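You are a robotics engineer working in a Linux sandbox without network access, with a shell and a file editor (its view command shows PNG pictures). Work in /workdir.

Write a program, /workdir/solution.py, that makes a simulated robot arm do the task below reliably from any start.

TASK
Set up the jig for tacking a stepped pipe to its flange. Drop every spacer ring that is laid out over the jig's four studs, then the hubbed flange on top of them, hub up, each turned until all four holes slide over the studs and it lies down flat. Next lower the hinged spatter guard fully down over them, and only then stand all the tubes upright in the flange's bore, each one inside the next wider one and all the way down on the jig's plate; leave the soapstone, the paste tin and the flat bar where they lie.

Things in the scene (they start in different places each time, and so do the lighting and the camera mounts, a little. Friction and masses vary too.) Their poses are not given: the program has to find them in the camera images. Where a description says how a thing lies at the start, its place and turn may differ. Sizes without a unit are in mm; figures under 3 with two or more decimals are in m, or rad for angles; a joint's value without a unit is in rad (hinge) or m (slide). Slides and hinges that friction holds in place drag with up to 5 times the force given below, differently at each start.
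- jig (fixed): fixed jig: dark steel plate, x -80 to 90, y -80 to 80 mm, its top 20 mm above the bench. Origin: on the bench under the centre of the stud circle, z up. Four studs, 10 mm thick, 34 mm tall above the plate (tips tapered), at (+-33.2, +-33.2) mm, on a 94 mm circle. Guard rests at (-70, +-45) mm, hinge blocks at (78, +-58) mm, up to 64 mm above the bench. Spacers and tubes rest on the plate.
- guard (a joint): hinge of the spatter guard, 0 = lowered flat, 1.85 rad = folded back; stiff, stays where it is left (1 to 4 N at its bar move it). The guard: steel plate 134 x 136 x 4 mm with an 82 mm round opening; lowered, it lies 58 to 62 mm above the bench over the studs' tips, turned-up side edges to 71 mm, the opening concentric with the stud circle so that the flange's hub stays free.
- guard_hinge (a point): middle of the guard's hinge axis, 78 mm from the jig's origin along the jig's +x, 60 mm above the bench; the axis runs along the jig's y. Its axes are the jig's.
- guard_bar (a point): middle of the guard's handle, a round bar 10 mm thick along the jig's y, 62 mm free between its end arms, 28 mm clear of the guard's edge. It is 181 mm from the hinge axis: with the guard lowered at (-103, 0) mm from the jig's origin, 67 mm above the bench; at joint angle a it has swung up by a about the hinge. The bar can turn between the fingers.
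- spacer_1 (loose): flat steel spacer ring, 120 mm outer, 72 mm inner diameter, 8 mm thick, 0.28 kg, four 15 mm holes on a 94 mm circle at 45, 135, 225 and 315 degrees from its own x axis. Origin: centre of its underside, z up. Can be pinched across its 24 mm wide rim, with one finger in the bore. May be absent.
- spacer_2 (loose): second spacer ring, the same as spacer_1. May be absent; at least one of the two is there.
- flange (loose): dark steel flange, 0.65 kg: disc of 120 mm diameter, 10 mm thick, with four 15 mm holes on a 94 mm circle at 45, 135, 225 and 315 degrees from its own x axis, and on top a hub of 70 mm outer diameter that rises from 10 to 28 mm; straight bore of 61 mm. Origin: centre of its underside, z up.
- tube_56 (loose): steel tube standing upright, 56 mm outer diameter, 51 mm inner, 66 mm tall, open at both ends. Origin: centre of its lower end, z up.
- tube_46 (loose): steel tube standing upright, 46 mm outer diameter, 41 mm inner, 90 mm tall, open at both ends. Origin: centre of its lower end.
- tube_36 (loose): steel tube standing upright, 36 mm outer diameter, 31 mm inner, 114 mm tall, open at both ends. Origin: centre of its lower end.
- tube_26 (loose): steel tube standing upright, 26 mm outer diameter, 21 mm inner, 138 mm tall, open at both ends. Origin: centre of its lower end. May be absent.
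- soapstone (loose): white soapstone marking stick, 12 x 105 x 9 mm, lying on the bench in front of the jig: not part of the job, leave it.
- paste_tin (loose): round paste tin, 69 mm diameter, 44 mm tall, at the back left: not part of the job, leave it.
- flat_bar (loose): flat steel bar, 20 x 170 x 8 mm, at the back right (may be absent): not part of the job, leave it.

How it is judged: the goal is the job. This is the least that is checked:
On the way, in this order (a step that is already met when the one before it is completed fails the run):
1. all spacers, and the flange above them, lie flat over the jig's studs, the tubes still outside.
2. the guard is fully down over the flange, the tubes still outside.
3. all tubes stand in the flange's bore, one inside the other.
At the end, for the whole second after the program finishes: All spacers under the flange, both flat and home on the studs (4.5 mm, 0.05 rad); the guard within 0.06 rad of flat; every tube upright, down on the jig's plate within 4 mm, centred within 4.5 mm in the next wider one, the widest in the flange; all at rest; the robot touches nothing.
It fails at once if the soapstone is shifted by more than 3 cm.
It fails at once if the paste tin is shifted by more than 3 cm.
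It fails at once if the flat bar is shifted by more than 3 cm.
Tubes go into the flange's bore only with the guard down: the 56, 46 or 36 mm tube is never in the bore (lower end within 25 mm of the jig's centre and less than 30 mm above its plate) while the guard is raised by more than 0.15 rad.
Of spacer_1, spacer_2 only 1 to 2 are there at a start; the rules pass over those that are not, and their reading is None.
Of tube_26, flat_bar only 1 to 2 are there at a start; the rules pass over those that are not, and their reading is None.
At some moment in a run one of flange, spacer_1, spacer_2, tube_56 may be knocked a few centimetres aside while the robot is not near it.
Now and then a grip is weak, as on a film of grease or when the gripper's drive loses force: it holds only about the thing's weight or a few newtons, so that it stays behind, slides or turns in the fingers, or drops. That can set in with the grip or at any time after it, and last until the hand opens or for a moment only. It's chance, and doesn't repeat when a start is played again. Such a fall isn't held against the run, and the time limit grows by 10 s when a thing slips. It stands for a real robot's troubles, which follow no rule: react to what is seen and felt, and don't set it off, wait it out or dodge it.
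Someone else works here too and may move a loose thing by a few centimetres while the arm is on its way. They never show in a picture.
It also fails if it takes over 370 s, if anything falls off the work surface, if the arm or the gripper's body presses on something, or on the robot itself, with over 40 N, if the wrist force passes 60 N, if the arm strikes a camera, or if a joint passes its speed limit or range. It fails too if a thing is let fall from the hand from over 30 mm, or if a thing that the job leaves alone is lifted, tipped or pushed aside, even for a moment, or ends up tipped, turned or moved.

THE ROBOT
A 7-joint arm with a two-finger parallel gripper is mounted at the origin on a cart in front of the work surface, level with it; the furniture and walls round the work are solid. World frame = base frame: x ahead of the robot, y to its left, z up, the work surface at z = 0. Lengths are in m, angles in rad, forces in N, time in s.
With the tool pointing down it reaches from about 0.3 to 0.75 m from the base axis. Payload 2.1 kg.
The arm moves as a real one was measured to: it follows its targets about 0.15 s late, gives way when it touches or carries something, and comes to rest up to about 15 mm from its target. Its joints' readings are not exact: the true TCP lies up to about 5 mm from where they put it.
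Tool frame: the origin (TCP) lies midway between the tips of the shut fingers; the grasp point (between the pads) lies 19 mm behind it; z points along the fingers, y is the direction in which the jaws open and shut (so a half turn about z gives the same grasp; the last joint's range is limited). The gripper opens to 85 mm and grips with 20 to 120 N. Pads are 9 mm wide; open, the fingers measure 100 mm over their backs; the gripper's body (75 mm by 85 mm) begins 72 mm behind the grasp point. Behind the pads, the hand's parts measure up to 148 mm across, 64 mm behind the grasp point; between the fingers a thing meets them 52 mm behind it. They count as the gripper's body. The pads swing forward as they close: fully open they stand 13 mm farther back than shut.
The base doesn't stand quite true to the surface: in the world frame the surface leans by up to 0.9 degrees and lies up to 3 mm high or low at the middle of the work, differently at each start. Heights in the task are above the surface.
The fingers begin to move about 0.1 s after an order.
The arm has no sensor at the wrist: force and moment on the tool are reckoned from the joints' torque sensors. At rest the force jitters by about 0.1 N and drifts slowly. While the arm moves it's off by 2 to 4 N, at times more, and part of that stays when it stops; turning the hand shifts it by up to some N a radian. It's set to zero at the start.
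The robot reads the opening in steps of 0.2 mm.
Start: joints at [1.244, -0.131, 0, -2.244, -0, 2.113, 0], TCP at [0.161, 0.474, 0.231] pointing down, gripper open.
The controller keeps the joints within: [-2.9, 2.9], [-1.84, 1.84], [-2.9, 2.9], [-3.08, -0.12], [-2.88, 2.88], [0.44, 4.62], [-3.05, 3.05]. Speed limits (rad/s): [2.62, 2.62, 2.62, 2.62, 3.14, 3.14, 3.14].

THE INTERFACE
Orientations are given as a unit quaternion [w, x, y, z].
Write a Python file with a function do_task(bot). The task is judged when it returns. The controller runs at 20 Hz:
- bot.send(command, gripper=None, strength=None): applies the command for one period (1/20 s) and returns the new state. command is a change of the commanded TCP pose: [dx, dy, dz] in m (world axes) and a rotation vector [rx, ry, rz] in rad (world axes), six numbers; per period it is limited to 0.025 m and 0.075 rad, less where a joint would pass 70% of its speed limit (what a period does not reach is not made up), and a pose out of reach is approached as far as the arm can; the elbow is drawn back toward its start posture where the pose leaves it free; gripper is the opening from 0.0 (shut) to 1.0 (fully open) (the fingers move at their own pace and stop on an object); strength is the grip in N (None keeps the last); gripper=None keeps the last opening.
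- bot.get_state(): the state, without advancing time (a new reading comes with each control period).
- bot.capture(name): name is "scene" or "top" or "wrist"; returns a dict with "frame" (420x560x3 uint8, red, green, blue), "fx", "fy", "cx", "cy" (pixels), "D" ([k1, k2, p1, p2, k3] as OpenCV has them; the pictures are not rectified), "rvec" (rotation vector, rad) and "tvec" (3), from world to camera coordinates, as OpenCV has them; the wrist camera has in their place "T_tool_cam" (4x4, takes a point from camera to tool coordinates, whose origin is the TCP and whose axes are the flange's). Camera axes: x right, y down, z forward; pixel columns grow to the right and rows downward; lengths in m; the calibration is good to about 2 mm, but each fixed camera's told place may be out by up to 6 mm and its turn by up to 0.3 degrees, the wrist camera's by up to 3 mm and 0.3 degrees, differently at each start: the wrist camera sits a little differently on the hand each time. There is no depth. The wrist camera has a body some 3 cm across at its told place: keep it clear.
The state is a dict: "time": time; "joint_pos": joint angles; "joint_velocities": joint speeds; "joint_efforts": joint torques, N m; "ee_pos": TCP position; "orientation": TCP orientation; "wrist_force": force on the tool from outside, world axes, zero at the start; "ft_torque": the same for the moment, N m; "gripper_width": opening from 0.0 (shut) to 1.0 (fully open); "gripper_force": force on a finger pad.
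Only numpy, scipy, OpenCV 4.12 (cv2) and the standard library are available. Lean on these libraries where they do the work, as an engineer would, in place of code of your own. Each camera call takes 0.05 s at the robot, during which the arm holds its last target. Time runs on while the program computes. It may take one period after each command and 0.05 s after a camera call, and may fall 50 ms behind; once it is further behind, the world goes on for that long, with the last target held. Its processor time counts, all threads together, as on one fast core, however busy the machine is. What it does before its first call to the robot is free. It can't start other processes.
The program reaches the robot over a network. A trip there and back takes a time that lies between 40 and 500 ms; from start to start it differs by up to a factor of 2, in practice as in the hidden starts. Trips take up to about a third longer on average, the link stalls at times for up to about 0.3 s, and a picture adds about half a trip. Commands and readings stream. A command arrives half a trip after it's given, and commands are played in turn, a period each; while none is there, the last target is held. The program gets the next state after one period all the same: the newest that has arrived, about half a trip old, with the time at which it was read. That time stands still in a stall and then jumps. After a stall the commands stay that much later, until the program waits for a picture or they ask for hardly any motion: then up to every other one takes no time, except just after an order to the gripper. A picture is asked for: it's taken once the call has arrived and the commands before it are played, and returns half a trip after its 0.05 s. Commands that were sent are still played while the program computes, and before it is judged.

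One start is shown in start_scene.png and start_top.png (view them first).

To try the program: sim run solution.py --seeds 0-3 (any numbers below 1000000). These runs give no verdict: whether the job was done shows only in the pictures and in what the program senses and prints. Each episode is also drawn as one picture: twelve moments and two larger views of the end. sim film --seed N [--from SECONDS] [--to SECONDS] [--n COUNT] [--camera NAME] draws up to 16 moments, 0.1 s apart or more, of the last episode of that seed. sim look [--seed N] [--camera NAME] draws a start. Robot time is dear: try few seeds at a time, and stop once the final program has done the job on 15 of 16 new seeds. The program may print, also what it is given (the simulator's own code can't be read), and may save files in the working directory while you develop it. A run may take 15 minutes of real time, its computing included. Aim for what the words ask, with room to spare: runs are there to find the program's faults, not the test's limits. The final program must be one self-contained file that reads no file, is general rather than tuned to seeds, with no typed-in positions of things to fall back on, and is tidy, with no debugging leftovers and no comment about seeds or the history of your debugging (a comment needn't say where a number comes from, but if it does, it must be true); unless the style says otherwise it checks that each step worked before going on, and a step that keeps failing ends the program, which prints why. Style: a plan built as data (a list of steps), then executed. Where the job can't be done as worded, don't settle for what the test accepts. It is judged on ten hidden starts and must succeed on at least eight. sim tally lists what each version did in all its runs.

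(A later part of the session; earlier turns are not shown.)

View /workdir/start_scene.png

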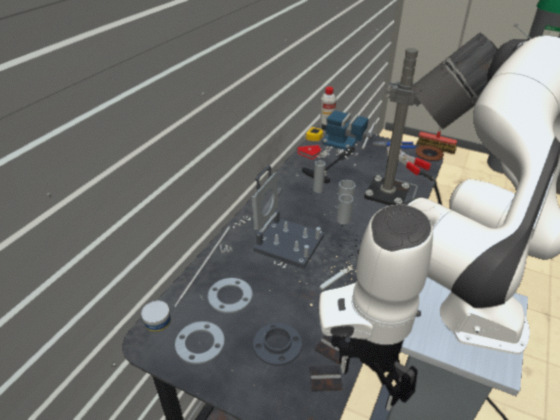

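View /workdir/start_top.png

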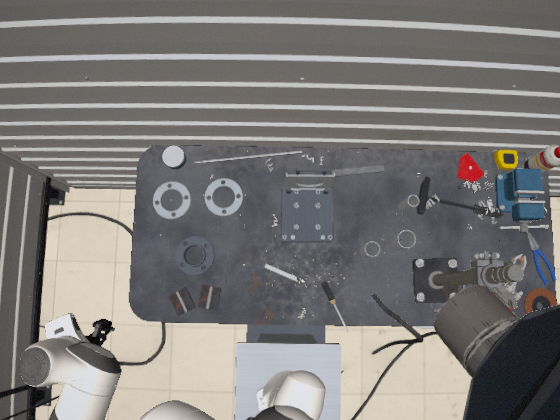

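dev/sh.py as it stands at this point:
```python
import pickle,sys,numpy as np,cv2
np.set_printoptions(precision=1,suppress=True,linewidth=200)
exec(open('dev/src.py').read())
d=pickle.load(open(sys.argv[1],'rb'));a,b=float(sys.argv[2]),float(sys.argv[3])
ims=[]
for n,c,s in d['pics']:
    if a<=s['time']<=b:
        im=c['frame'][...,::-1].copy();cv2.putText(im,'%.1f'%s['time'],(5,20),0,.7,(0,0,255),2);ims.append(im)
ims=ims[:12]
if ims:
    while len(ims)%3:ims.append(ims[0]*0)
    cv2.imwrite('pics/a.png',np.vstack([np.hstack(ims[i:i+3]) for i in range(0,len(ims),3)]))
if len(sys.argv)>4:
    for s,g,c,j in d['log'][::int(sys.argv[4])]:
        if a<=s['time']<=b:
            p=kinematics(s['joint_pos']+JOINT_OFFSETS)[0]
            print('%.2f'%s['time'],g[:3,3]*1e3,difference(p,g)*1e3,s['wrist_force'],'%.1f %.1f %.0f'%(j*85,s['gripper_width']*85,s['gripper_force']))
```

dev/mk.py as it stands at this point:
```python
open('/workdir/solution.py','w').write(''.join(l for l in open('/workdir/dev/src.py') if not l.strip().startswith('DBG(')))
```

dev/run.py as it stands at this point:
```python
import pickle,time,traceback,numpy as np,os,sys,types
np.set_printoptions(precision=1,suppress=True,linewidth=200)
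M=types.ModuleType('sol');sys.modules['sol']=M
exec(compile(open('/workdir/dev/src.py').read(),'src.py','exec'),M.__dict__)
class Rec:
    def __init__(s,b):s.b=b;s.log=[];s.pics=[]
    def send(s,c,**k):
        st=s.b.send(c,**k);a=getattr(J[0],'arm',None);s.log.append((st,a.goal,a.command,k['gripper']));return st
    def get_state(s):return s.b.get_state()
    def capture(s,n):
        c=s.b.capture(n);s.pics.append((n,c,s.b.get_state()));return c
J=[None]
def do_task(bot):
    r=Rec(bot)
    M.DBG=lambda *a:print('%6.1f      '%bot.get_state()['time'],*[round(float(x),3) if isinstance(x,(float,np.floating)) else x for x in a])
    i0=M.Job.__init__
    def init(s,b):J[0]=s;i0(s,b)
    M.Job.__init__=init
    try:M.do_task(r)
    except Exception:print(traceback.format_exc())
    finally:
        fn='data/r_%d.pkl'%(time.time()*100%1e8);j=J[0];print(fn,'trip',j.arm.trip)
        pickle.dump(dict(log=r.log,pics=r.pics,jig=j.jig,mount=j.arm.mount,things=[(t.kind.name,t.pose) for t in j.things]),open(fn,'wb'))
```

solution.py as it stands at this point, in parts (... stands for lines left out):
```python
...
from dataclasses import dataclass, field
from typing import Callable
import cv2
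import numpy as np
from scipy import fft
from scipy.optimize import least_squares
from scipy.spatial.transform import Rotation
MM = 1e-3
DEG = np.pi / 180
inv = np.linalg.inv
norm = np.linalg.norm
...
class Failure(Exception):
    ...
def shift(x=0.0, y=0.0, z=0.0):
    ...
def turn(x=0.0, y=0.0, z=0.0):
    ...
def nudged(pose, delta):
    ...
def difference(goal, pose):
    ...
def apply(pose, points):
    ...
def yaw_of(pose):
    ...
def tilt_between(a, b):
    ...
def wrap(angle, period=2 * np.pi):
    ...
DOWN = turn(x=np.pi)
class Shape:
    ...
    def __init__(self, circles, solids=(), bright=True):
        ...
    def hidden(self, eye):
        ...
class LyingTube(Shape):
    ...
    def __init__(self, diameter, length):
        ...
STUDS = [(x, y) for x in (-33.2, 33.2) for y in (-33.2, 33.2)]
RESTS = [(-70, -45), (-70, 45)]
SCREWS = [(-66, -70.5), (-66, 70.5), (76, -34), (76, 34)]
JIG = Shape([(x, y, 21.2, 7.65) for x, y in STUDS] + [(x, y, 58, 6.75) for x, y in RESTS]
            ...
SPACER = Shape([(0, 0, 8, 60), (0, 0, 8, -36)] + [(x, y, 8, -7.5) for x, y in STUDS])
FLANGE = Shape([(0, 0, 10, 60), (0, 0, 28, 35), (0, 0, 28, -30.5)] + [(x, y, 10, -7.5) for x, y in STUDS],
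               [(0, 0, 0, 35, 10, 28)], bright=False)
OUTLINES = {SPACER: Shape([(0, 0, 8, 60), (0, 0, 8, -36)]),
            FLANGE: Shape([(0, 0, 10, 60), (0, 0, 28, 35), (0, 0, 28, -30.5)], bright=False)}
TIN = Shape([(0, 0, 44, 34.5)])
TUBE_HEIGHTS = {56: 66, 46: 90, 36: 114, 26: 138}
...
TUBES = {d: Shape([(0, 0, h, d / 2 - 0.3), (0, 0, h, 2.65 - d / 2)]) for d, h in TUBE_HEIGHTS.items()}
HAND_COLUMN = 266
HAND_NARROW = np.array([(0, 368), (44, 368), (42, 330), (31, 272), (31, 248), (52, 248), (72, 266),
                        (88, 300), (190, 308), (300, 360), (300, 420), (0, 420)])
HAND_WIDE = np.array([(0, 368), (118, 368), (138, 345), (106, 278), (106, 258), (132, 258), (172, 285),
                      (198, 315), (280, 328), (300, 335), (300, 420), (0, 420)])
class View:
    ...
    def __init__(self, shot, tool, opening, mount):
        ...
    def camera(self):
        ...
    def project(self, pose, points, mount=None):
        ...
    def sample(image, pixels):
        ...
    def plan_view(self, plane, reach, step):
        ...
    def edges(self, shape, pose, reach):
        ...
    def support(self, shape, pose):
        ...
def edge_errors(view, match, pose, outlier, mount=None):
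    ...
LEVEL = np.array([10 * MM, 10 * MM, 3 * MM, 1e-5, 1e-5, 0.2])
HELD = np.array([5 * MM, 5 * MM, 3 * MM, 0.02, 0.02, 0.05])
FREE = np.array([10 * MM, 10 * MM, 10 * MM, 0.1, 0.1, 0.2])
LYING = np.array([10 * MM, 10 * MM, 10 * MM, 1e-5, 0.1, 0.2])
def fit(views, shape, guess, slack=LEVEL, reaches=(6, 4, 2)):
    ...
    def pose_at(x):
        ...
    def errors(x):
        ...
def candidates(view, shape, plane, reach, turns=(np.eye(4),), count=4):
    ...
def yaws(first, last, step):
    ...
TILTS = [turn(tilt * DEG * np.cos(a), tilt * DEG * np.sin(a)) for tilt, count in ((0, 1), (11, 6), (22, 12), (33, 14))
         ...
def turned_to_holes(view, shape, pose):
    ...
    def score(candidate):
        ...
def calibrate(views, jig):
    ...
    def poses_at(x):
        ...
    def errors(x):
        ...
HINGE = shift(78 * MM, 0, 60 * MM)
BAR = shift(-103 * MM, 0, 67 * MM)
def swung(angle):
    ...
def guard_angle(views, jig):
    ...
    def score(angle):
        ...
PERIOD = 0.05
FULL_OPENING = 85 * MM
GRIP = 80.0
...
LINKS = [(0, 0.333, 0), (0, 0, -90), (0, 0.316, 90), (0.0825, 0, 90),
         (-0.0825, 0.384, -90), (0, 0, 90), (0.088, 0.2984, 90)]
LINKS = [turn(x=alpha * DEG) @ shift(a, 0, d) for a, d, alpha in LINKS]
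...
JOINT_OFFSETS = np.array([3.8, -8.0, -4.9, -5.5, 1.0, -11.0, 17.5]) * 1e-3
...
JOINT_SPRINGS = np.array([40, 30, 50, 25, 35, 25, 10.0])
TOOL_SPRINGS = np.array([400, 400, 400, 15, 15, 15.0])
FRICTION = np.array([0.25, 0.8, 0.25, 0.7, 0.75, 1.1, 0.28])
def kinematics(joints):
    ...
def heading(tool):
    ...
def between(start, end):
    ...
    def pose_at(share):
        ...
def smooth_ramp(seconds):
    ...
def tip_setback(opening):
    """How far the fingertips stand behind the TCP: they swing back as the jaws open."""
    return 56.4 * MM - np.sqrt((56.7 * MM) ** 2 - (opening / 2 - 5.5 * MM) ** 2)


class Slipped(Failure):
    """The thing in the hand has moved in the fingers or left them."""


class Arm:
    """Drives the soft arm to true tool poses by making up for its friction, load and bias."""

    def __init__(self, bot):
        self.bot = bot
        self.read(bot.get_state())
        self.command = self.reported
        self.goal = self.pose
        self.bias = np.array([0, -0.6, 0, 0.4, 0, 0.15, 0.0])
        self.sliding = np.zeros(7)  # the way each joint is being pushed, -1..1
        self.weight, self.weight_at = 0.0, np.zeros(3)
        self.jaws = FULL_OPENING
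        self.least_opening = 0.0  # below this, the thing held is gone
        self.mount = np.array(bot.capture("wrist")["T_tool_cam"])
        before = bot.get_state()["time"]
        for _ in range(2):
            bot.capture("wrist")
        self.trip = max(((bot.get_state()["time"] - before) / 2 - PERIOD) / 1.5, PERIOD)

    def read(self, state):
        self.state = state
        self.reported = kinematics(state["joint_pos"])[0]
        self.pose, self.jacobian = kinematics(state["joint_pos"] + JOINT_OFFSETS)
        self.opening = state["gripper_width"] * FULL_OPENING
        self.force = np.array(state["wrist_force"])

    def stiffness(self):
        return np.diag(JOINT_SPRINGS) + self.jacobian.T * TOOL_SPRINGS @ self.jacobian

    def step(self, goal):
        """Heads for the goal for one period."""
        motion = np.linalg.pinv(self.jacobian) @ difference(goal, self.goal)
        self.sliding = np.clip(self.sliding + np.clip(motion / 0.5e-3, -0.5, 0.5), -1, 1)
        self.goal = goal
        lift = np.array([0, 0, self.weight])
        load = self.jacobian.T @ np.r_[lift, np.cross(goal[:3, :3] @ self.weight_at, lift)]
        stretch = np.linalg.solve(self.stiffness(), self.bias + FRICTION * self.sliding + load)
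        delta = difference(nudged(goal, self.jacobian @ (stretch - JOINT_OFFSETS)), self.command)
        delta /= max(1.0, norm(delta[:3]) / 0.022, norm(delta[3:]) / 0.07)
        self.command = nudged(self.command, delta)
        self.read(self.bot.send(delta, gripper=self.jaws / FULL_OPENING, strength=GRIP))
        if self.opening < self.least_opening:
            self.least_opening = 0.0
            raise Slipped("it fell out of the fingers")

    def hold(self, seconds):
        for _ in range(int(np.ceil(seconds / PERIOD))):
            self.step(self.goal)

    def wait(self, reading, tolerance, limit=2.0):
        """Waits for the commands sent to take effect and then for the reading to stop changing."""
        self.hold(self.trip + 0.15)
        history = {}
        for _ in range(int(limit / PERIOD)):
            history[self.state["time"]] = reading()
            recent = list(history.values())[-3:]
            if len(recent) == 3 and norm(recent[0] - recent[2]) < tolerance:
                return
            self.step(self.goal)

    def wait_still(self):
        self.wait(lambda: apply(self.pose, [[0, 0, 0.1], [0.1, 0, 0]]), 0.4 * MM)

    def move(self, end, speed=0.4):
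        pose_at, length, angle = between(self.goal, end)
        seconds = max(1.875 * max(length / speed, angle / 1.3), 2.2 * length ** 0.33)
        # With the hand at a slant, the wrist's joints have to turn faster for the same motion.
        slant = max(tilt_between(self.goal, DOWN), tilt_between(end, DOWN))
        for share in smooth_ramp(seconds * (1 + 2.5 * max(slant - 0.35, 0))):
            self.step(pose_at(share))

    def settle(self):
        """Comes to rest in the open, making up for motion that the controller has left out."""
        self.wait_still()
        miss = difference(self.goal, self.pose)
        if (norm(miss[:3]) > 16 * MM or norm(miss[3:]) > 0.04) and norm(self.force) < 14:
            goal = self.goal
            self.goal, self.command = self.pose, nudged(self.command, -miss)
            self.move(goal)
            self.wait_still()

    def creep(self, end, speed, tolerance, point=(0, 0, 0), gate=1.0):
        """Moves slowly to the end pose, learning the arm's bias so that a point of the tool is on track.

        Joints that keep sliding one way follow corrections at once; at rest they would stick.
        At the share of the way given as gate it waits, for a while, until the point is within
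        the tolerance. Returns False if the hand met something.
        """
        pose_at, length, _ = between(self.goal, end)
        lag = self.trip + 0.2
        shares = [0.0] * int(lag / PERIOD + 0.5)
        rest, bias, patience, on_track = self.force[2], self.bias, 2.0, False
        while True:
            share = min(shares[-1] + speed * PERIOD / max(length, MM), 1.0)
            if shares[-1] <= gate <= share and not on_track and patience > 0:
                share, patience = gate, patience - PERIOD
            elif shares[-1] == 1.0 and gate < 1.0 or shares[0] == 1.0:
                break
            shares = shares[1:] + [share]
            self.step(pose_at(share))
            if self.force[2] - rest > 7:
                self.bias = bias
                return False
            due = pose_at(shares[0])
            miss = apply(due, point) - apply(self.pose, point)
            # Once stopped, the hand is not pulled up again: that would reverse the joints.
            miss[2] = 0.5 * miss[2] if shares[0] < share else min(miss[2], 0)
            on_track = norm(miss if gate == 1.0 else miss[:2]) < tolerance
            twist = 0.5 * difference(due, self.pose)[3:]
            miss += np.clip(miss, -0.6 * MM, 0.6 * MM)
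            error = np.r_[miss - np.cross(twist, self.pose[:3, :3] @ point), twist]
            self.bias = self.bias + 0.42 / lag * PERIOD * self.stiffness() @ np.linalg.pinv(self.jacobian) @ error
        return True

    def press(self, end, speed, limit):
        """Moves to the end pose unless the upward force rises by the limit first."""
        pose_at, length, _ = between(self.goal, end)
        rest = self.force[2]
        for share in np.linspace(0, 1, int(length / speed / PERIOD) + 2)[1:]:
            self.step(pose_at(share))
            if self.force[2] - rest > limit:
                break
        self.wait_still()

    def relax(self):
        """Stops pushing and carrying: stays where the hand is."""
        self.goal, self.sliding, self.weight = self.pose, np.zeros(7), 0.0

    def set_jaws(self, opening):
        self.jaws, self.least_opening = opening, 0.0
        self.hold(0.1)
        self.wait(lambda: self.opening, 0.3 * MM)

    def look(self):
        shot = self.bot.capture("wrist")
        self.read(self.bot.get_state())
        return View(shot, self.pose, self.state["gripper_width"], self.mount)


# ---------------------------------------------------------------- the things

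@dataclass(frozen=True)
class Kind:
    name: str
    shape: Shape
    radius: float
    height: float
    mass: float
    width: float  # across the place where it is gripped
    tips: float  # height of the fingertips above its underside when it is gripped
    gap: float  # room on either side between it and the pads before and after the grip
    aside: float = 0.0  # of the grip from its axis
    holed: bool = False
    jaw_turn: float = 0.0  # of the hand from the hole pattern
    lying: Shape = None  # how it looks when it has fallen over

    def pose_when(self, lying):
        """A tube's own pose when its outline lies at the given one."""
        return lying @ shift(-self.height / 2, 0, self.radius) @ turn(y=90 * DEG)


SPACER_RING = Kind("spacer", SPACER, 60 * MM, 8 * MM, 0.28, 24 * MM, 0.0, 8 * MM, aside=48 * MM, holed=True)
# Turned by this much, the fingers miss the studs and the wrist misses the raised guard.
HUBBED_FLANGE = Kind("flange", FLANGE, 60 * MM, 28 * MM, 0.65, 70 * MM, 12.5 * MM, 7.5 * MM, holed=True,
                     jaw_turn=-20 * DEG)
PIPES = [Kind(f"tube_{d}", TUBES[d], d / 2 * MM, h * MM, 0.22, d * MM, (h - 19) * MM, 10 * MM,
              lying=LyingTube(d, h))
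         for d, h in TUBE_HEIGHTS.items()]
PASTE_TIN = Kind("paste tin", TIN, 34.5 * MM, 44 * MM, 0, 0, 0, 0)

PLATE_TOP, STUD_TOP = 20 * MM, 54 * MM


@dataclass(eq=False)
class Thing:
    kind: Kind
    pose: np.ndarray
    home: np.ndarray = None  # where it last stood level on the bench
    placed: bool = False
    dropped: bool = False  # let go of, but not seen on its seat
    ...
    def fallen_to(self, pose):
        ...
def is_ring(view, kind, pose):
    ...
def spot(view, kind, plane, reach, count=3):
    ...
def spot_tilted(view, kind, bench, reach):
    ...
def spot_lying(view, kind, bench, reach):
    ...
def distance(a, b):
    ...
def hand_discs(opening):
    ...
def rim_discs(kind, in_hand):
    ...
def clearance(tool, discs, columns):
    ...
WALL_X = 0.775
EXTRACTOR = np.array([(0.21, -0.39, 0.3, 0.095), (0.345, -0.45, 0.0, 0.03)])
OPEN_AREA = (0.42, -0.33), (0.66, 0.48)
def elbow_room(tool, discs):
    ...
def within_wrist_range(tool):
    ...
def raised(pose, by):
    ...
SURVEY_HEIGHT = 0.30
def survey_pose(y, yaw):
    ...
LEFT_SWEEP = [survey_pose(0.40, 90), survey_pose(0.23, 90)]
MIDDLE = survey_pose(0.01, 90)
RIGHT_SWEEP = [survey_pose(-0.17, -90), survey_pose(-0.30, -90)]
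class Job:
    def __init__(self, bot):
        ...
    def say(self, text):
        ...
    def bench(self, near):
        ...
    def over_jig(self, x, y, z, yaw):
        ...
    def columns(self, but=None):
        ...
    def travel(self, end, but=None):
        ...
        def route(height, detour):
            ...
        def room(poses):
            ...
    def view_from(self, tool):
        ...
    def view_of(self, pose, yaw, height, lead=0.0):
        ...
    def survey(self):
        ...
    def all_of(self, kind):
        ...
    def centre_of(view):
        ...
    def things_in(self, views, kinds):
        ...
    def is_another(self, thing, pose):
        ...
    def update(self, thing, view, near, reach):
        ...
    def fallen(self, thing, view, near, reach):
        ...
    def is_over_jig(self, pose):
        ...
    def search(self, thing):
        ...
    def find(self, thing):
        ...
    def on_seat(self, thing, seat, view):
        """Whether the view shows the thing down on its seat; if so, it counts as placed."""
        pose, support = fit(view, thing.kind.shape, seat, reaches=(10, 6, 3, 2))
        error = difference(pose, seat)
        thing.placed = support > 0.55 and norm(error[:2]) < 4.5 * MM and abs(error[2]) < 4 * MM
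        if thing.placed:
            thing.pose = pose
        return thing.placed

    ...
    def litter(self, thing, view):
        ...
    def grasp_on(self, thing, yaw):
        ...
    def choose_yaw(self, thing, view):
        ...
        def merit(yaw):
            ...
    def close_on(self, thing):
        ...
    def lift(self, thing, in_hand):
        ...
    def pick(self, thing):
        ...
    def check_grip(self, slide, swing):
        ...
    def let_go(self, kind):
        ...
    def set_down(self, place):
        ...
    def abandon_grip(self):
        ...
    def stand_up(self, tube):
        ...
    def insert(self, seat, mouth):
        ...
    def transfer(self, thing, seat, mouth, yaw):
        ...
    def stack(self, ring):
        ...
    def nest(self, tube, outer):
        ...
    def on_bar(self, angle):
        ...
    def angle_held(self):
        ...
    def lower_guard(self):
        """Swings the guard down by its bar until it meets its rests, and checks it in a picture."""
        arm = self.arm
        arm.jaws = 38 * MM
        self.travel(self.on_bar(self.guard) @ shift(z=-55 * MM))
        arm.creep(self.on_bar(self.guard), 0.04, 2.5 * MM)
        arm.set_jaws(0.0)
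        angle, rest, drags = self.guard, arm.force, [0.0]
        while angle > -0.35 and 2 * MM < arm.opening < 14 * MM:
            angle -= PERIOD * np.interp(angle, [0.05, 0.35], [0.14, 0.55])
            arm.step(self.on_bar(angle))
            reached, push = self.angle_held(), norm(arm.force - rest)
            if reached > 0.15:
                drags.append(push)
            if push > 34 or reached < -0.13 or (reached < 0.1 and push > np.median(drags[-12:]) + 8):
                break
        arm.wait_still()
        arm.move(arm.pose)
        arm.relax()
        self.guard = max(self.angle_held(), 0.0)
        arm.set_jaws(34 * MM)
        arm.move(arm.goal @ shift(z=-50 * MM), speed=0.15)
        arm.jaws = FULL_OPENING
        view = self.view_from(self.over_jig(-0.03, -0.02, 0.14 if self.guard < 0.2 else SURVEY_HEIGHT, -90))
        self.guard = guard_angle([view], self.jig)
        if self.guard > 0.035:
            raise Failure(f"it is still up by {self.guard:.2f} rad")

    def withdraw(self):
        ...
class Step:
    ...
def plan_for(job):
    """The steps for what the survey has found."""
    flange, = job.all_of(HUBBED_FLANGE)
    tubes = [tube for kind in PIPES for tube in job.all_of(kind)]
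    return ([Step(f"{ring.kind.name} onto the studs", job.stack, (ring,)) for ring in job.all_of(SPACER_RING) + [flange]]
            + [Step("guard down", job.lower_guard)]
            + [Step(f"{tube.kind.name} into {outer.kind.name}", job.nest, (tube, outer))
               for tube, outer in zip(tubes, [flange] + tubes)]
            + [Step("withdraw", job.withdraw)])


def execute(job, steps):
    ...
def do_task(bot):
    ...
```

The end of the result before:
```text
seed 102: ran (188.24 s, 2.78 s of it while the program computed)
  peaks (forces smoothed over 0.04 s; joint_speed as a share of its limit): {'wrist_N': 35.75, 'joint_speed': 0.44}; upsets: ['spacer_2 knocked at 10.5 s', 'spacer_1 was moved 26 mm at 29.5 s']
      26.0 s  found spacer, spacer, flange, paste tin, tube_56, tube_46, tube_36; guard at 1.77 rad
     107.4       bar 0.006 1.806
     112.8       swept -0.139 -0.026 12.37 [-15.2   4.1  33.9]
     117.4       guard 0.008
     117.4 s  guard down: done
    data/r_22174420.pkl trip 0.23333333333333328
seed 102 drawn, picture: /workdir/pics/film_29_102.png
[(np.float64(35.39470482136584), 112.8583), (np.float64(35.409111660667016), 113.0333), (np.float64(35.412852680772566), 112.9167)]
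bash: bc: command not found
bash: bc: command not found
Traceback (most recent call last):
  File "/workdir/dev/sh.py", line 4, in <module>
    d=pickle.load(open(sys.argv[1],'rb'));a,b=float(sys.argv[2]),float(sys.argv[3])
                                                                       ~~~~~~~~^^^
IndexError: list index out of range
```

```bash
cd /workdir && python3 dev/sh.py data/r_22174420.pkl 106.5 114 2
```

```text
106.54 [605.2 -17.8 223.2] [ 4.3  0.8 -7.3  0.9  2.4 -0.8] [0.5 0.  0.9] 0.0 38.1 0
106.67 [605.2 -17.8 223.2] [ 4.3  0.9 -7.3  0.8  2.2 -0.7] [ 0.2 -0.1  1.5] 0.0 38.1 1
106.76 [605.2 -17.8 223.2] [ 4.3  0.9 -7.4  0.7  2.  -0.6] [-0.3 -0.1  2. ] 0.0 38.1 1
106.85 [605.2 -17.8 223.2] [ 4.3  0.9 -7.4  0.7  1.8 -0.6] [-0.7 -0.   2.5] 0.0 38.1 1
106.93 [605.2 -17.8 223.2] [ 4.3  0.9 -7.4  0.8  1.5 -0.6] [-0.6  0.1  2.6] 0.0 38.1 1
107.07 [605.2 -17.8 223.2] [ 4.3  0.8 -7.4  0.9  0.6 -0.7] [0.4 0.3 1.1] 0.0 37.5 0
107.15 [605.2 -17.8 223.2] [ 3.6  0.8 -8.3  0.9  1.9 -0.7] [ 1.1  0.6 -0.1] 0.0 25.9 0
107.27 [605.2 -17.8 223.2] [ 4.9  0.5 -7.4  0.7 -5.7 -0.9] [ 0.2  1.2 -1.2] 0.0 8.6 16
107.33 [605.2 -17.8 223.2] [ 4.8  0.6 -7.2  0.7 -6.5 -0.8] [2.3 0.6 0.1] 0.0 6.2 82
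107.46 [600.2 -17.4 224.3] [  9.7   0.2  -8.3   0.4 -13.3  -1. ] [ 3.1  0.5 -1.1] 0.0 6.2 82
107.56 [590.3 -16.8 226. ] [ 19.6  -0.5 -10.   -0.6 -27.   -1.2] [ 3.   0.5 -0.7] 0.0 6.2 82
107.61 [580.3 -16.1 227.2] [ 29.6  -1.1 -11.2  -1.5 -40.7  -1.3] [ 3.1  0.4 -0.8] 0.0 6.2 82
107.72 [570.3 -15.4 227.8] [ 39.7  -1.8 -11.8  -2.4 -54.5  -1.4] [ 2.9  0.4 -0.8] 0.0 6.2 82
107.87 [560.2 -14.7 227.9] [ 49.8  -2.5 -12.   -3.3 -68.1  -1.5] [ 3.   0.4 -0.8] 0.0 6.2 82
107.96 [550.1 -14.  227.4] [ 59.9  -3.2 -11.5  -4.3 -81.9  -1.7] [ 3.2  0.3 -0.8] 0.0 6.2 82
108.05 [540.  -13.3 226.4] [ 69.2  -3.9 -10.2  -5.2 -95.7  -1.9] [ 7.2  0.9 -4.4] 0.0 6.2 81
108.16 [530.1 -12.6 224.9] [  72.6   -4.    -7.3   -6.5 -101.2   -1.4] [ 8.9  0.5 -5.2] 0.0 6.2 81
108.23 [520.2 -11.9 222.8] [  74.    -4.    -4.    -7.9 -102.1   -0.6] [ 8.6  0.8 -7.6] 0.0 6.2 81
108.37 [510.4 -11.2 220.2] [ 68.9  -3.5   0.   -9.6 -98.6   0.9] [ 11.1   1.1 -10.7] 0.0 6.2 80
108.44 [500.8 -10.5 217.1] [  71.4   -3.6    3.5  -10.6 -104.9    1.2] [10.9  1.8 -8.7] 0.0 6.2 80
108.57 [491.4  -9.8 213.5] [  69.4   -3.4    7.1  -11.2 -104.8    1.5] [ 9.8  0.8 -5.6] 0.0 6.2 80
108.63 [482.2  -9.1 209.3] [  72.6   -3.6   11.1  -11.9 -110.9    1.5] [11.3  1.1 -8.2] 0.0 6.2 79
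108.73 [473.2  -8.5 204.7] [  72.3   -3.4   15.   -12.4 -112.6    1.7] [12.5  2.1 -9.6] 0.0 6.2 78
108.86 [464.5  -7.8 199.6] [  69.3   -3.    18.5  -12.5 -111.5    1.8] [10.4  1.8 -5.4] 0.0 6.2 78
108.95 [456.1  -7.2 194. ] [  69.3   -3.    22.6  -12.8 -115.1    1.9] [12.9  0.8 -7.3] 0.0 6.0 78
109.05 [448.   -6.5 188. ] [  68.3   -2.8   26.5  -13.1 -117.9    2.1] [13.1  1.6 -6.3] 0.0 6.0 78
109.16 [440.3  -5.9 181.5] [  66.5   -2.5   30.2  -13.3 -120.     2.4] [12.3  3.6 -1.4] 0.0 6.0 78
109.27 [432.9  -5.4 174.7] [  64.6   -2.3   33.8  -13.4 -122.4    2.8] [11.4  4.4 -1.1] 0.0 6.0 79
109.37 [425.9  -4.8 167.4] [  63.3   -2.1   37.7  -13.5 -125.8    3. ] [12.3  4.   0. ] 0.0 6.0 78
109.46 [419.3  -4.3 159.8] [  62.3   -1.9   41.9  -13.7 -130.     3.3] [13.   4.3 -0.7] 0.0 6.0 78
109.53 [413.1  -3.8 151.9] [  62.3   -1.9   46.7  -14.1 -135.6    3.5] [11.2  3.9  2.5] 0.0 6.0 79
109.61 [407.3  -3.3 143.6] [  62.1   -1.8   51.7  -14.4 -141.4    3.8] [11.   3.5  3.6] 0.0 6.0 78
109.74 [402.1  -2.8 135.1] [  56.7   -1.3   53.7  -14.3 -140.     4.5] [9.4 4.4 5. ] 0.0 6.0 78
109.87 [397.3  -2.4 126.2] [  51.8   -0.9   55.6  -14.2 -139.     5.1] [10.3  2.8  5. ] 0.0 5.8 78
109.97 [393.   -2.  117.2] [  47.6   -0.4   57.8  -13.9 -139.3    5.4] [7.1 3.1 9. ] 0.0 5.8 78
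110.07 [389.2  -1.6 108. ] [  42.1    0.1   58.2  -13.4 -135.5    5.9] [ 2.9  3.7 11.7] 0.0 5.8 79
110.15 [386.3  -1.4  99.7] [  37.8    0.5   59.3  -13.1 -133.9    6.2] [5.9 3.7 7.4] 0.0 5.8 78
110.27 [384.1  -1.1  92.4] [  32.3    1.    57.5  -12.7 -130.3    6.6] [3.7 5.5 9.7] 0.0 5.8 78
110.36 [382.4  -0.9  86. ] [  28.3    1.3   56.5  -12.3 -126.8    6.9] [3.2 5.1 8.8] 0.0 5.8 78
110.46 [381.1  -0.8  80.4] [  23.8    1.7   53.4  -11.7 -120.1    7. ] [3.7 3.5 9. ] 0.0 5.8 79
110.57 [380.2  -0.7  75.5] [  18.9    2.1   48.3  -11.  -109.9    6.9] [2.2 5.9 9.7] 0.0 5.8 78
110.66 [379.5  -0.6  71.3] [  15.2    2.5   43.8  -10.2 -101.5    6.7] [0.9 5.1 8.3] 0.0 5.6 78
110.77 [378.9  -0.5  67.6] [ 11.4   2.8  37.8  -9.3 -90.7   6.2] [0.6 5.9 8.3] 0.0 5.6 78
110.84 [378.5  -0.5  64.3] [  9.6   3.   35.2  -8.7 -85.5   5.5] [0.7 5.2 9.7] 0.0 5.6 78
110.97 [378.2  -0.4  61.5] [  7.2   3.2  29.4  -7.6 -75.8   4.3] [ 1.4  5.7 10.4] 0.0 5.6 79
111.05 [378.   -0.4  59. ] [  6.1   3.3  27.   -6.9 -72.4   3.1] [ 1.4  5.5 10.5] 0.0 5.6 79
111.17 [377.8  -0.3  56.5] [  4.8   3.4  23.6  -5.9 -68.3   1.5] [ 1.1  5.4 10.4] 0.0 5.6 80
111.25 [377.6  -0.3  53.9] [  4.3   3.4  22.6  -5.5 -67.6   0.5] [ 0.9  5.6 10.2] 0.0 5.6 80
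111.36 [377.5  -0.2  51.4] [  3.8   3.4  21.5  -4.8 -63.5  -0.9] [-0.4  6.2  9.5] 0.0 5.6 80
111.47 [377.4  -0.2  48.9] [  3.2   3.4  20.7  -4.3 -58.4  -2.2] [-0.   5.7  9.1] 0.0 5.6 80
111.57 [377.3  -0.2  46.3] [  2.7   3.5  20.4  -3.9 -54.6  -3.1] [0.1 5.2 8.9] 0.0 5.6 81
111.66 [377.3  -0.2  43.8] [  2.4   3.5  20.5  -3.8 -52.9  -3.9] [0.7 6.2 9.8] 0.0 5.6 81
111.76 [377.3  -0.1  41.3] [  2.    3.5  20.5  -3.7 -52.2  -4.4] [-0.4  5.8 10.1] 0.0 5.6 81
111.86 [377.3  -0.1  38.7] [  1.7   3.5  20.5  -3.8 -52.2  -4.8] [-0.2  5.1 10. ] 0.0 5.6 81
111.93 [377.4  -0.1  36.2] [  1.4   3.5  21.2  -3.8 -53.   -5.3] [-0.1  4.7  9.5] 0.0 5.6 81
112.05 [377.5  -0.1  33.7] [  1.    3.5  20.8  -3.7 -52.3  -5.7] [0.5 3.7 8.1] 0.0 5.6 81
112.16 [377.7  -0.1  31.1] [  0.6   3.5  20.5  -3.4 -51.8  -6.1] [-0.1  3.9  8.6] 0.0 5.6 81
112.23 [377.8  -0.   28.6] [  0.3   3.5  21.1  -3.3 -52.5  -6.2] [-0.9  4.8  8.6] 0.0 5.6 82
112.36 [378.   -0.   27.4] [  0.3   3.5  20.7  -2.8 -51.4  -6.4] [-10.8   4.7  24.8] 0.0 5.6 84
112.45 [378.   -0.   27.4] [  0.3   3.5  20.7  -2.4 -51.4  -6.5] [-10.9   4.7  23.9] 0.0 5.6 84
112.56 [378.   -0.   27.4] [  0.3   3.5  20.7  -2.  -51.5  -6.5] [-10.7   4.7  24.8] 0.0 5.6 84
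112.61 [378.   -0.   27.4] [  0.3   3.5  20.7  -1.8 -51.4  -6.5] [-11.1   4.7  26.5] 0.0 5.6 84
112.75 [378.   -0.   27.4] [  0.2   3.6  20.6  -1.3 -51.2  -6.4] [-11.8   4.6  30.7] 0.0 5.6 85
112.86 [378.   -0.   27.4] [  0.2   3.5  20.5  -0.8 -50.8  -6.4] [-12.    4.6  33. ] 0.0 5.6 85
112.95 [378.    0.3  29.1] [  0.2   3.3  18.8  -0.6 -46.8  -5.9] [-12.    4.6  32.9] 0.0 5.6 85
113.03 [378.    1.   33.3] [  0.1   2.5  14.5  -0.4 -36.1  -4.6] [-12.    4.6  33. ] 0.0 5.6 85
113.13 [378.1   2.   39.1] [  0.    1.5   8.8  -0.1 -21.7  -2.8] [-12.    4.5  32.9] 0.0 5.6 85
113.27 [378.1   2.9  44.4] [-0.   0.7  3.5  0.2 -8.8 -1.1] [-11.8   4.1  33. ] 0.0 5.6 85
113.37 [378.2   3.4  47.3] [-0.2  0.2  0.6  0.4 -1.4 -0. ] [-5.6  3.2 24.3] 0.0 5.6 84
113.46 [378.2   3.5  47.9] [-0.2  0.1  0.1  0.3 -2.3  0.3] [-4.7  2.4 20.5] 0.0 5.6 83
113.57 [378.    3.6  48. ] [ 0.2  0.   0.2 -0.3 -8.  -0.4] [-2.   1.8 12.8] 34.0 5.6 83
113.65 [378.    3.6  48. ] [  0.3   0.    0.2  -0.5 -15.9  -1.6] [-0.   1.1  7.9] 34.0 5.6 82
113.71 [378.    3.6  48. ] [  0.4   0.    0.3  -0.7 -20.9  -2.4] [0.7 1.  5.8] 34.0 5.6 82
113.87 [378.    3.6  48. ] [  0.5   0.    0.4  -0.9 -27.   -3.4] [0.9 1.1 0.5] 34.0 9.3 11
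113.95 [378.    3.6  48. ] [  0.1   0.    0.1  -0.9 -26.1  -3.4] [ 0.5  0.5 -0.1] 34.0 21.5 0
```

```bash
cd /workdir && cat > dev/e6.py <<'E'
exec(open('dev/ed.py').read())
R("""            angle -= PERIOD * np.interp(angle, [0.05, 0.35], [0.14, 0.55])
""","""            angle -= PERIOD * np.interp(angle, [-0.03, 0.35], [slowest, 0.55])
""")
R("""        angle, rest, drags = self.guard, arm.force, [0.0]
""","""        angle, rest, drags = self.guard, arm.force, [0.0]
        slowest = 0.03 / (arm.trip + 0.2)  # the guard's landing is felt only this much later
""")
R("# the guard's landing is felt only this much later","# the later its landing is felt, the slower it must be")
R("norm(error[:2]) < 4.5 * MM and abs(error[2]) < 4 * MM","norm(error[:2]) < 5.5 * MM and abs(error[2]) < 4 * MM")
R("dropped: bool = False  # let go of, but not seen on its seat","handled: bool = False  # has been in the hand, and so may have ended up anywhere")
s=s.replace('.dropped','.handled')
R('''    return ([Step(f"{ring.kind.name} onto the studs", job.stack, (ring,)) for ring in job.all_of(SPACER_RING) + [flange]]
''','''    return ([Step(f"{ring.kind.name} onto the studs", job.stack, (ring,)) for ring in rings]
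''')
R('''    tubes = [tube for kind in PIPES''','''    rings = job.all_of(SPACER_RING) + [flange]
    tubes = [tube for kind in PIPES''')
W()
E
python3 dev/e6.py; python3 dev/mk.py; python3 -m pyflakes solution.py; awk 'length>120{print FNR}' solution.py; sed -n '/^SURVEY_HEIGHT/,/# ---- picking/p' solution.py | sed -n '150,290p'; sim run dev/run.py --seeds 104 > o1.txt 2>&1; grep -v "creep end" o1.txt | cut -c1-160
```

```text
    def is_another(self, thing, pose):
        """Whether a pose is that of another thing of the same kind."""
        return any(norm(pose[:3, 3] - other.pose[:3, 3]) < (5 if other.placed else 60) * MM
                   for other in self.all_of(thing.kind) if other is not thing)

    def update(self, thing, view, near, reach):
        """Looks for a thing standing on the bench near a pose. Returns whether it is seen."""
        for pose, _ in spot(view, thing.kind, self.bench(near), reach):
            if not self.is_another(thing, pose):
                thing.pose, thing.home, thing.lying = pose, pose, None
                return True
        return False

    def fallen(self, thing, view, near, reach):
        """Looks, from two sides, for a ring resting on something or for a tube on its side.

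        Returns the likeliest pose and its support, or None.
        """
        kind = thing.kind
        shape, search, slack = (kind.shape, spot_tilted, FREE) if kind.holed else (kind.lying, spot_lying, LYING)
        guesses = sorted(search(view, kind, self.bench(near), reach), key=lambda item: -item[1])
        guesses = [pose for pose, support in guesses
                   if support > 0.45 and pose[0, 3] < WALL_X - kind.radius and not self.is_another(thing, pose)][:5]
        if not guesses:
            return None
        second = self.view_of(guesses[0], 0, 0.24)
        fits = [fit([view, second], shape, guess, slack, (10, 6, 4, 2)) for guess in guesses]
        for pose, support in sorted(fits, key=lambda item: -item[1]):
            height = (inv(self.jig) @ pose)[2, 3] / MM
            if kind.holed:
                if support > 0.6 and height > -6 and not self.is_another(thing, pose):
                    return pose, support
            elif support > 0.45 and (52 < height < 82 if self.is_over_jig(pose) else -6 < height < 12):
                return pose, support
        return None

    def is_over_jig(self, pose):
        return np.abs((inv(self.jig) @ pose)[:2, 3]).max() < 90 * MM

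    def search(self, thing):
        """Views in which to look for a thing, each with the middle and the reach of the search."""
        view = self.view_of(thing.pose, *((90, 0.14) if thing.kind.holed else (-60, 0.2, 30 * MM)))
        yield view, thing.pose, 0.2 if thing.handled else 0.1
        for tool in sorted(LEFT_SWEEP + [MIDDLE] + RIGHT_SWEEP, key=lambda tool: distance(tool, thing.pose)):
            view = self.view_from(tool)
            yield view, self.centre_of(view), 0.2

    def find(self, thing):
        """Takes a fresh look at a thing and its neighbours. Returns the view that shows it."""
        sightings = []
        for view, near, reach in self.search(thing):
            if self.update(thing, view, near, reach):
                break
            sighting = self.fallen(thing, view, near, reach)
            if sighting:
                sightings.append(sighting)
                # The guard's own edges look a little like a tube: a faint one there is the last resort.
                if sighting[1] > 0.55 or not self.is_over_jig(sighting[0]):
                    thing.fallen_to(sighting[0])
                    break
        else:
            if not sightings:
                raise Failure("it is not to be seen")
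            thing.fallen_to(max(sightings, key=lambda item: item[1])[0])
        for other in self.things:
            if other is not thing and not other.placed and distance(other.pose, thing.pose) < 0.2:
                self.update(other, view, other.pose, 50 * MM)
        return view

    def on_seat(self, thing, seat, view):
        """Whether the view shows the thing down on its seat; if so, it counts as placed."""
        pose, support = fit(view, thing.kind.shape, seat, reaches=(10, 6, 3, 2))
        error = difference(pose, seat)
        thing.placed = support > 0.55 and norm(error[:2]) < 5.5 * MM and abs(error[2]) < 4 * MM
        if thing.placed:
            thing.pose = pose
        return thing.placed

    # ---- picking
seed 104: ran (225.52 s, 3.24 s of it while the program computed)
  peaks (forces smoothed over 0.04 s; joint_speed as a share of its limit): {'wrist_N': 26.51, 'joint_speed': 0.39}; upsets: ['flange knocked at 28.1 s']
  printed:
      26.5 s  found spacer, flange, paste tin, tube_56, tube_46, tube_36, tube_26; guard at 1.70 rad
      26.5 s  survey: done
      38.7       closed 19.026 1.0 [ 1.5  0.3  0.   0.  -0.   0.5] [-3.1 -1.3 14.1] [-0.8 47.3  0.4]
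      40.8       grip 4.573 15.573 1.0 [-0.9 47.3  5. ] 81.931
      41.3       abandon 17.793 81.932 [-0.5  1.5 -3.1]
      45.6 s  spacer onto the studs: it slid in the fingers
      53.8       closed 19.026 1.0 [ 1.7 -0.  -0.1 -0.   0.  -0.2] [-2.4 -2.6 14.8] [-1.5 47.4  0.4]
      55.8       grip 0.198 3.059 1.0 [-1.5 47.4  0.5] 78.728
      59.7       grip 0.135 1.61 0.97 [-1.4 47.4  0.7] 78.732
      65.7       seat [-0.  -0.5 -0.6  0.5 -0.4 -0.6] [-4.6  0.5 13.8]
      68.6       placed [ 0.5 -0.  -0.6 -0.   0.  -0.9] 0.77
      68.6 s  spacer onto the studs: done
      80.0       closed 66.064 0.856 [ 0.3  0.4 -0.   0.  -0.   1.1] [-1.8 -2.   3.4] [-1.  -0.4  3.6]
      81.4       abandon 0.0 0.0 [ 0.1 -1.1  0.4]
      82.2 s  flange onto the studs: it fell out of the fingers
      90.8       closed 65.536 0.885 [ 1.   1.9  0.1  0.  -0.   1.1] [-2. -2.  3.] [-2.  -0.6  5.8]
      92.6       grip 0.177 3.618 0.871 [-1.9 -0.6  6. ] 92.849
      97.1       grip 0.137 2.386 1.011 [-1.8 -0.6  6. ] 92.847
     101.8       seat [ 1.2 -0.8 -0.6  1.1 -4.3 12.5] [-3.5 -0.4  8.9]
     104.7       placed [ 0.6 -1.  -0.7  0.1 -0.1 16.6] 0.953
     104.7 s  flange onto the studs: done
     111.4       bar 0.006 1.715
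     117.7       swept -0.129 -0.031 10.771 [-7.3  2.2 22.7]
     122.7       guard 0.024
     122.7 s  guard down: done
     132.4       closed 51.97 1.0 [ 1.  -0.4  0.  -0.   0.   0. ] [-3.9  1.2  3.2] [ 0.  -0.3 42.5]
     134.2       grip 0.029 3.299 1.0 [ 0.2 -0.1 42.5] 86.644
     139.3       grip 0.06 5.076 0.973 [ 0.3 -0.1 42.5] 86.648
     146.0       seat [ 1.2  0.2  0.2 -4.6 -5.4 -5.3] [-5.7 -0.9 15.2]
     148.7       placed [ 1.2  0.3 -0.1 -0.   0.   0. ] 1.0
     148.7 s  tube_56 into flange: done
     158.7       closed 41.576 1.0 [ 1.4  0.1  0.2 -0.  -0.  -0. ] [-1.9 -0.6  3. ] [-0.2  0.8 67.1]
     160.6       grip 0.032 1.555 1.0 [-0.1  0.9 67.1] 83.111
     165.8       grip 0.072 1.891 0.977 [-0.1  1.  67.1] 83.074
     171.6       seat [ 0.6 -0.7 -0.  -1.5 -2.9  1. ] [-5.2 -0.9 14.6]
     174.4       placed [ 0.4 -1.3  0.  -0.  -0.  -0. ] 0.806
     174.4 s  tube_46 into tube_56: done
     182.5       closed 32.063 1.0 [ 1.3  0.4  0.6 -0.   0.   0. ] [-1.7 -0.1  0.4] [-1.4 -0.7 92. ]
     184.3       grip 0.031 0.125 1.0 [-1.4 -0.7 92. ] 81.964
     188.1       grip 0.192 0.603 1.0 [-1.4 -0.6 91.8] 81.965
     194.9       seat [ 1.2 -0.   0.  -1.2 -4.8  1.5] [-4.2 -0.2 14.9]
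     197.5       placed [ 0.9 -1.4 -0.2 -0.  -0.   0. ] 0.727
     197.5 s  tube_36 into tube_46: done
     205.5       closed 22.198 1.0 [ 1.2  0.5  0.7 -0.   0.   0. ] [-2.2 -1.   2.5] [ -0.8  -0.4 117. ]
     207.3       grip 0.034 0.433 1.0 [ -0.8  -0.4 117.1] 80.183
     210.9       grip 0.045 1.14 1.0 [ -0.9  -0.5 117.1] 80.186
     219.8       seat [ 1.3 -1.2 -0.1 -1.5 -2.1  0.7] [-6.2  0.1 12.8]
     222.4       placed [ 0.5 -2.3  0.  -0.  -0.  -0. ] 0.696
     222.4 s  tube_26 into tube_36: done
     223.9 s  withdraw: done
    data/r_22209651.pkl trip 0.28609999999999997
seed 104 drawn, picture: /workdir/pics/film_30_104.png
1 run
```

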